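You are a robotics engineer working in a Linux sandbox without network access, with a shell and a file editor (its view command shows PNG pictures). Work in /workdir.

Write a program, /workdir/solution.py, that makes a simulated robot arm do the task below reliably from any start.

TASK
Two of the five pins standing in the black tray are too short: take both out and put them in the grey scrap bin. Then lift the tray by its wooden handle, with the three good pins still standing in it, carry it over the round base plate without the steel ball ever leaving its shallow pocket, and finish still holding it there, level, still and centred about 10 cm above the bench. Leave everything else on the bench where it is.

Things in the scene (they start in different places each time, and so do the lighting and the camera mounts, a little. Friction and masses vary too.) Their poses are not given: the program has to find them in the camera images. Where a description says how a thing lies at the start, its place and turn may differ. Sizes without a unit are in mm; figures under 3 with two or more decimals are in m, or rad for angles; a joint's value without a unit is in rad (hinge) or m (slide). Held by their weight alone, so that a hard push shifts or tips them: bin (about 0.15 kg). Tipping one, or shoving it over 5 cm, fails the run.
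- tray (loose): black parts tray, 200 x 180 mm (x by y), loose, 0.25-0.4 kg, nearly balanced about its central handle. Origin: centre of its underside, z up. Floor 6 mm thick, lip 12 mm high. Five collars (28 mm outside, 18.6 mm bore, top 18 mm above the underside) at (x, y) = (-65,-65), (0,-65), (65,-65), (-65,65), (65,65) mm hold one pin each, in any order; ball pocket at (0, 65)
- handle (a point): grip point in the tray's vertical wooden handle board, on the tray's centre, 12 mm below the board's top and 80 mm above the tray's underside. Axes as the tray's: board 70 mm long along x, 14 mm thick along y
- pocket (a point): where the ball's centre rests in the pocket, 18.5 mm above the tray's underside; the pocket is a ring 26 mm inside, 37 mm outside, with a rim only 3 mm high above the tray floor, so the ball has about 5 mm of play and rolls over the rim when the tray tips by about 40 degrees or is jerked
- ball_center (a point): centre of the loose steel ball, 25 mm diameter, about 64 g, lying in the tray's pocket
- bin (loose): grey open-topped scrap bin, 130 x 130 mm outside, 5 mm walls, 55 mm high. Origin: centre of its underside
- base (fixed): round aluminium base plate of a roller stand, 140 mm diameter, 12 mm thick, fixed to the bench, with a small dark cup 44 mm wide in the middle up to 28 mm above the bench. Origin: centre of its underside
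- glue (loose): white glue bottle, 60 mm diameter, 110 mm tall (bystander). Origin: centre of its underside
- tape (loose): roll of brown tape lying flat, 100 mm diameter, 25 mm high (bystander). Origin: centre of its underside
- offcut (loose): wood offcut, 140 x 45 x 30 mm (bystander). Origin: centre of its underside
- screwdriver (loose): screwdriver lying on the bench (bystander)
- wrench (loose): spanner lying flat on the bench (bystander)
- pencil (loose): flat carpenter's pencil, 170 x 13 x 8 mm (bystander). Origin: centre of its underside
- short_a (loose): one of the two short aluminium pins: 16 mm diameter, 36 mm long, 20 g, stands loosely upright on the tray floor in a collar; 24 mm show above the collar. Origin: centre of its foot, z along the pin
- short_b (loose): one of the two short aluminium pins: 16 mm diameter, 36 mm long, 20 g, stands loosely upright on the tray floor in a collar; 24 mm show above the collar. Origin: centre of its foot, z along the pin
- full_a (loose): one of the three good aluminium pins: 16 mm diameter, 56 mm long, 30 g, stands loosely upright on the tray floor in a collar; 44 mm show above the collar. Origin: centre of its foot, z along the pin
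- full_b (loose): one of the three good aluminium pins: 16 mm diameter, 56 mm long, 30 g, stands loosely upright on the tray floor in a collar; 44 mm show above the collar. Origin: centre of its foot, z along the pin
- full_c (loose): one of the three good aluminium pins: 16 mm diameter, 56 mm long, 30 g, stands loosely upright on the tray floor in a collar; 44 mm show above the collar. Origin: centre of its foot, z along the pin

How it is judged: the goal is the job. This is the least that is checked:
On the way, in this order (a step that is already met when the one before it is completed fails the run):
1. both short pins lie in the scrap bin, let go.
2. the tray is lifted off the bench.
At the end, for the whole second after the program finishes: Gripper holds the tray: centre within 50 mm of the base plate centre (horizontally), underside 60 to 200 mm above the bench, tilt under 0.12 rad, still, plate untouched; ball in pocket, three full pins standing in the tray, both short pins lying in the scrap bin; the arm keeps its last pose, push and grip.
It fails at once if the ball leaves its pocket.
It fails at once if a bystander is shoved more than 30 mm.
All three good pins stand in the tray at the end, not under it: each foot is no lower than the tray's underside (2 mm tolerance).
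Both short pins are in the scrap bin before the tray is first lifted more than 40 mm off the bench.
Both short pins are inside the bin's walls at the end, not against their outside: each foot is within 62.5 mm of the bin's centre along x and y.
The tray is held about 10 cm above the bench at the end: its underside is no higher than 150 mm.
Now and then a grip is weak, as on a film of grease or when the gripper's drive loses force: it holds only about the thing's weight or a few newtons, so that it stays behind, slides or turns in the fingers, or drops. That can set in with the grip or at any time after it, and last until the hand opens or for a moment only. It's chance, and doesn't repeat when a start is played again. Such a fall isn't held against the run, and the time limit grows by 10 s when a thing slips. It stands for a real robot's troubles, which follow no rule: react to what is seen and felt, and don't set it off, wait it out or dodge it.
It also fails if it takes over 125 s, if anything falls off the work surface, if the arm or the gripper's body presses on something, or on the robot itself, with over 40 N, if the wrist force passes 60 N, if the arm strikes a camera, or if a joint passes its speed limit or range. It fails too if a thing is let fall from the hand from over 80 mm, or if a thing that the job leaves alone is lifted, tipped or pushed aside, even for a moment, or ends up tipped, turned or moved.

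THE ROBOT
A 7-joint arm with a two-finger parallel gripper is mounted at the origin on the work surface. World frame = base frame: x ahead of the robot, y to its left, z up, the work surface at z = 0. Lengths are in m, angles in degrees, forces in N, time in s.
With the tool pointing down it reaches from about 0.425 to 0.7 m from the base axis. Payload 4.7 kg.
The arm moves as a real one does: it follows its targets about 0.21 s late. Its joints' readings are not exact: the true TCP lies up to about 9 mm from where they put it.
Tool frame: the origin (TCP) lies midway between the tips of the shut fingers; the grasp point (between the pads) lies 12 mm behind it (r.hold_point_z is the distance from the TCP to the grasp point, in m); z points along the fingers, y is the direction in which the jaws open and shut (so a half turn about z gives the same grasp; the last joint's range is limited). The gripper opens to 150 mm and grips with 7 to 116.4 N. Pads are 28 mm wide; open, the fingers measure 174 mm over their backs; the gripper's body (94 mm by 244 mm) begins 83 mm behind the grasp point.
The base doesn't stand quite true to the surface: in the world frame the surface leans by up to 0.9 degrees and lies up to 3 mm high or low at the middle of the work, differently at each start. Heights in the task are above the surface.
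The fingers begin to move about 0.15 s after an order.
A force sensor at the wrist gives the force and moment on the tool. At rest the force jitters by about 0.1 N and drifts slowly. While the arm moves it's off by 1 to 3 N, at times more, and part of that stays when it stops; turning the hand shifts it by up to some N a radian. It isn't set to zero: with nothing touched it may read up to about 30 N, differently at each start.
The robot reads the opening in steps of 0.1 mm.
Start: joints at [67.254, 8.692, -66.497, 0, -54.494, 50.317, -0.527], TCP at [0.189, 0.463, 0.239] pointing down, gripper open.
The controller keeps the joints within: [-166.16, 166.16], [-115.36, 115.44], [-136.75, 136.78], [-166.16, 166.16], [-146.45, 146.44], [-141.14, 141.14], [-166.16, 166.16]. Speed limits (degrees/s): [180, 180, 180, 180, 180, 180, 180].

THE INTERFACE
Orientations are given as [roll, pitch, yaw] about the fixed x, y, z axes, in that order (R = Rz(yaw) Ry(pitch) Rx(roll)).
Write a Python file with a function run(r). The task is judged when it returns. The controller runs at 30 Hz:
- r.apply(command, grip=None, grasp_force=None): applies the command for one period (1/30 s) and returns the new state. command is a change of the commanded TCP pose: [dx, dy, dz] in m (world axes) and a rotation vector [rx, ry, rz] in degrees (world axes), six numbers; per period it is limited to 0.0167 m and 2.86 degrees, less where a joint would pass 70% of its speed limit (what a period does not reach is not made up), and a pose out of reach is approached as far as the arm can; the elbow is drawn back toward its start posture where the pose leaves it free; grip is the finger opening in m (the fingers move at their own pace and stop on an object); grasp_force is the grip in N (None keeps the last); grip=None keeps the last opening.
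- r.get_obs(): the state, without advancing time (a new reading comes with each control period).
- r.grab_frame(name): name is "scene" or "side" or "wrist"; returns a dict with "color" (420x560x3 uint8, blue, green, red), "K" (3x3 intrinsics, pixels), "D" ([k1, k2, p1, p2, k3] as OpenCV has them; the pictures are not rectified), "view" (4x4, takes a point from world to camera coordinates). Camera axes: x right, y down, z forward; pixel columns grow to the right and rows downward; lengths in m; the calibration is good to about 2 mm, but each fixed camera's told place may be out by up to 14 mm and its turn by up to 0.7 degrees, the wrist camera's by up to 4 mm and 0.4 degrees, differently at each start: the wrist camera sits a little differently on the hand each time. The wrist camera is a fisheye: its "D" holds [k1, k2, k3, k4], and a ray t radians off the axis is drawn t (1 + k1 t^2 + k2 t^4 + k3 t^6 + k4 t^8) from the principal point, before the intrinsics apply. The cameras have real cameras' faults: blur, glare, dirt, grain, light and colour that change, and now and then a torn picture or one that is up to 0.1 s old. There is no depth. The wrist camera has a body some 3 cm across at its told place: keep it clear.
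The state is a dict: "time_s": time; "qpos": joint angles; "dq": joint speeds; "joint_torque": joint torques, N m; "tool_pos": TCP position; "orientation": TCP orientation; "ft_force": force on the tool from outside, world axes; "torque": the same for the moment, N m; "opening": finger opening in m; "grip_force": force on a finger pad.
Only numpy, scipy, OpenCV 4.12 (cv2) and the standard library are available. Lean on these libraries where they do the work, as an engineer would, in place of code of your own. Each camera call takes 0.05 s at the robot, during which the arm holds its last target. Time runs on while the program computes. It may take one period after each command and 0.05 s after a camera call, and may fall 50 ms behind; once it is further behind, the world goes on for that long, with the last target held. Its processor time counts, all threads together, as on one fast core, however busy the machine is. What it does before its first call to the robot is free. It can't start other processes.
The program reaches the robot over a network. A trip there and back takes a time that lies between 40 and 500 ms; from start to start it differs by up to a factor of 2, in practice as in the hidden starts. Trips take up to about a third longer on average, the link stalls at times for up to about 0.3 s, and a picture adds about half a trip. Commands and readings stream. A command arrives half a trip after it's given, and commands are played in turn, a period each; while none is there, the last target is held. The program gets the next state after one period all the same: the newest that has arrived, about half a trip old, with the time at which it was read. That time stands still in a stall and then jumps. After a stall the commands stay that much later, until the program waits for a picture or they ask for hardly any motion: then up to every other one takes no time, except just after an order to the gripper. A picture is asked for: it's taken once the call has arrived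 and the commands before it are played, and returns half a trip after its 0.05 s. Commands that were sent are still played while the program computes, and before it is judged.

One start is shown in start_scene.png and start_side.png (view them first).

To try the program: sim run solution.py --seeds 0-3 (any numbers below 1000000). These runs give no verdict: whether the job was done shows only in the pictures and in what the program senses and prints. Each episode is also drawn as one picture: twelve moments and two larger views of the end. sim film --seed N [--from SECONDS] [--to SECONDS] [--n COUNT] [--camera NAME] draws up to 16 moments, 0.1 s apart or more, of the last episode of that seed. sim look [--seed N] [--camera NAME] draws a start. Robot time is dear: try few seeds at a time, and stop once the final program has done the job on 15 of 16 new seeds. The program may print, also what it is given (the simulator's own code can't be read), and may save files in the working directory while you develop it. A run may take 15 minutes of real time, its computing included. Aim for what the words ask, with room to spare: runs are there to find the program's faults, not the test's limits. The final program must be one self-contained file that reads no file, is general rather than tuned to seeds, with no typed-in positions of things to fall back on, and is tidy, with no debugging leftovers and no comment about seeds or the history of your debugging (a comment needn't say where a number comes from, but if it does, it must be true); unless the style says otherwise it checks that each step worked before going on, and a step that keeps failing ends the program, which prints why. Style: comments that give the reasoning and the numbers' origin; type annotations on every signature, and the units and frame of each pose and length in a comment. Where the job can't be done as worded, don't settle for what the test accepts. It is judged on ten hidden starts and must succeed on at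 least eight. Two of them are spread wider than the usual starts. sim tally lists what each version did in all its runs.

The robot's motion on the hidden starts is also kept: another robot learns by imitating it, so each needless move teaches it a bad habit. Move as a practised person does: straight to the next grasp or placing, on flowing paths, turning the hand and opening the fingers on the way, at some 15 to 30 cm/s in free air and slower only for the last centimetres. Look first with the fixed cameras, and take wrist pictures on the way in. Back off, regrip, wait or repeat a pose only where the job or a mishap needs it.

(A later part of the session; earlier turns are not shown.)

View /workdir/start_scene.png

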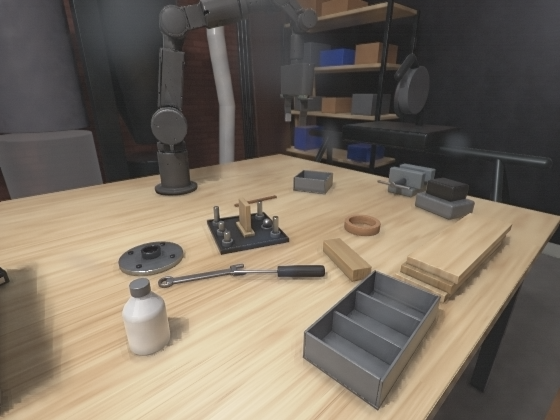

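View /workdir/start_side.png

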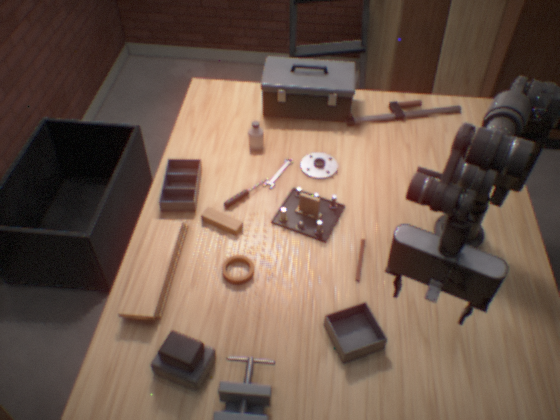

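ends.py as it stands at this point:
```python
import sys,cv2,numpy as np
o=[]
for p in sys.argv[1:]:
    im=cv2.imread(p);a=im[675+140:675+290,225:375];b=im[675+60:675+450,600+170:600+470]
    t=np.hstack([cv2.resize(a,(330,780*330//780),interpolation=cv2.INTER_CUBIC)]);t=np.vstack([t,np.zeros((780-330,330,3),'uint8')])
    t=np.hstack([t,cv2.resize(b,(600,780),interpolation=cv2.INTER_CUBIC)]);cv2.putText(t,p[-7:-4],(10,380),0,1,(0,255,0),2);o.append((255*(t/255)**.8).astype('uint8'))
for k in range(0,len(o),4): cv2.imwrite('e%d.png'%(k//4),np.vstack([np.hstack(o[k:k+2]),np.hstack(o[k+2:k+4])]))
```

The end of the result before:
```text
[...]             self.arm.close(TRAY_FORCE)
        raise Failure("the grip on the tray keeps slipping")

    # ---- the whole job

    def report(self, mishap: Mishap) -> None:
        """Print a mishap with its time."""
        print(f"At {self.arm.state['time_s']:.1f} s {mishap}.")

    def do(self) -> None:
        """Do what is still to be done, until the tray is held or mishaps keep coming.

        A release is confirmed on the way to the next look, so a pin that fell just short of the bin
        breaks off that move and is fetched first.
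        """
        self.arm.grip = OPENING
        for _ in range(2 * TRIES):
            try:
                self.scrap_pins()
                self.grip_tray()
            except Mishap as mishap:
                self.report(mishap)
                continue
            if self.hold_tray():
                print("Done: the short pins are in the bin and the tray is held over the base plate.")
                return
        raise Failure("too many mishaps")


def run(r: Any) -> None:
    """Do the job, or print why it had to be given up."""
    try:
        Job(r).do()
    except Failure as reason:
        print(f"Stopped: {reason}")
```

```bash
cd /workdir && python ends.py pics/film_63_1??.png; ls e?.png
```

View /workdir/e0.png

View /workdir/e1.png

```text
e0.png
e1.png
```

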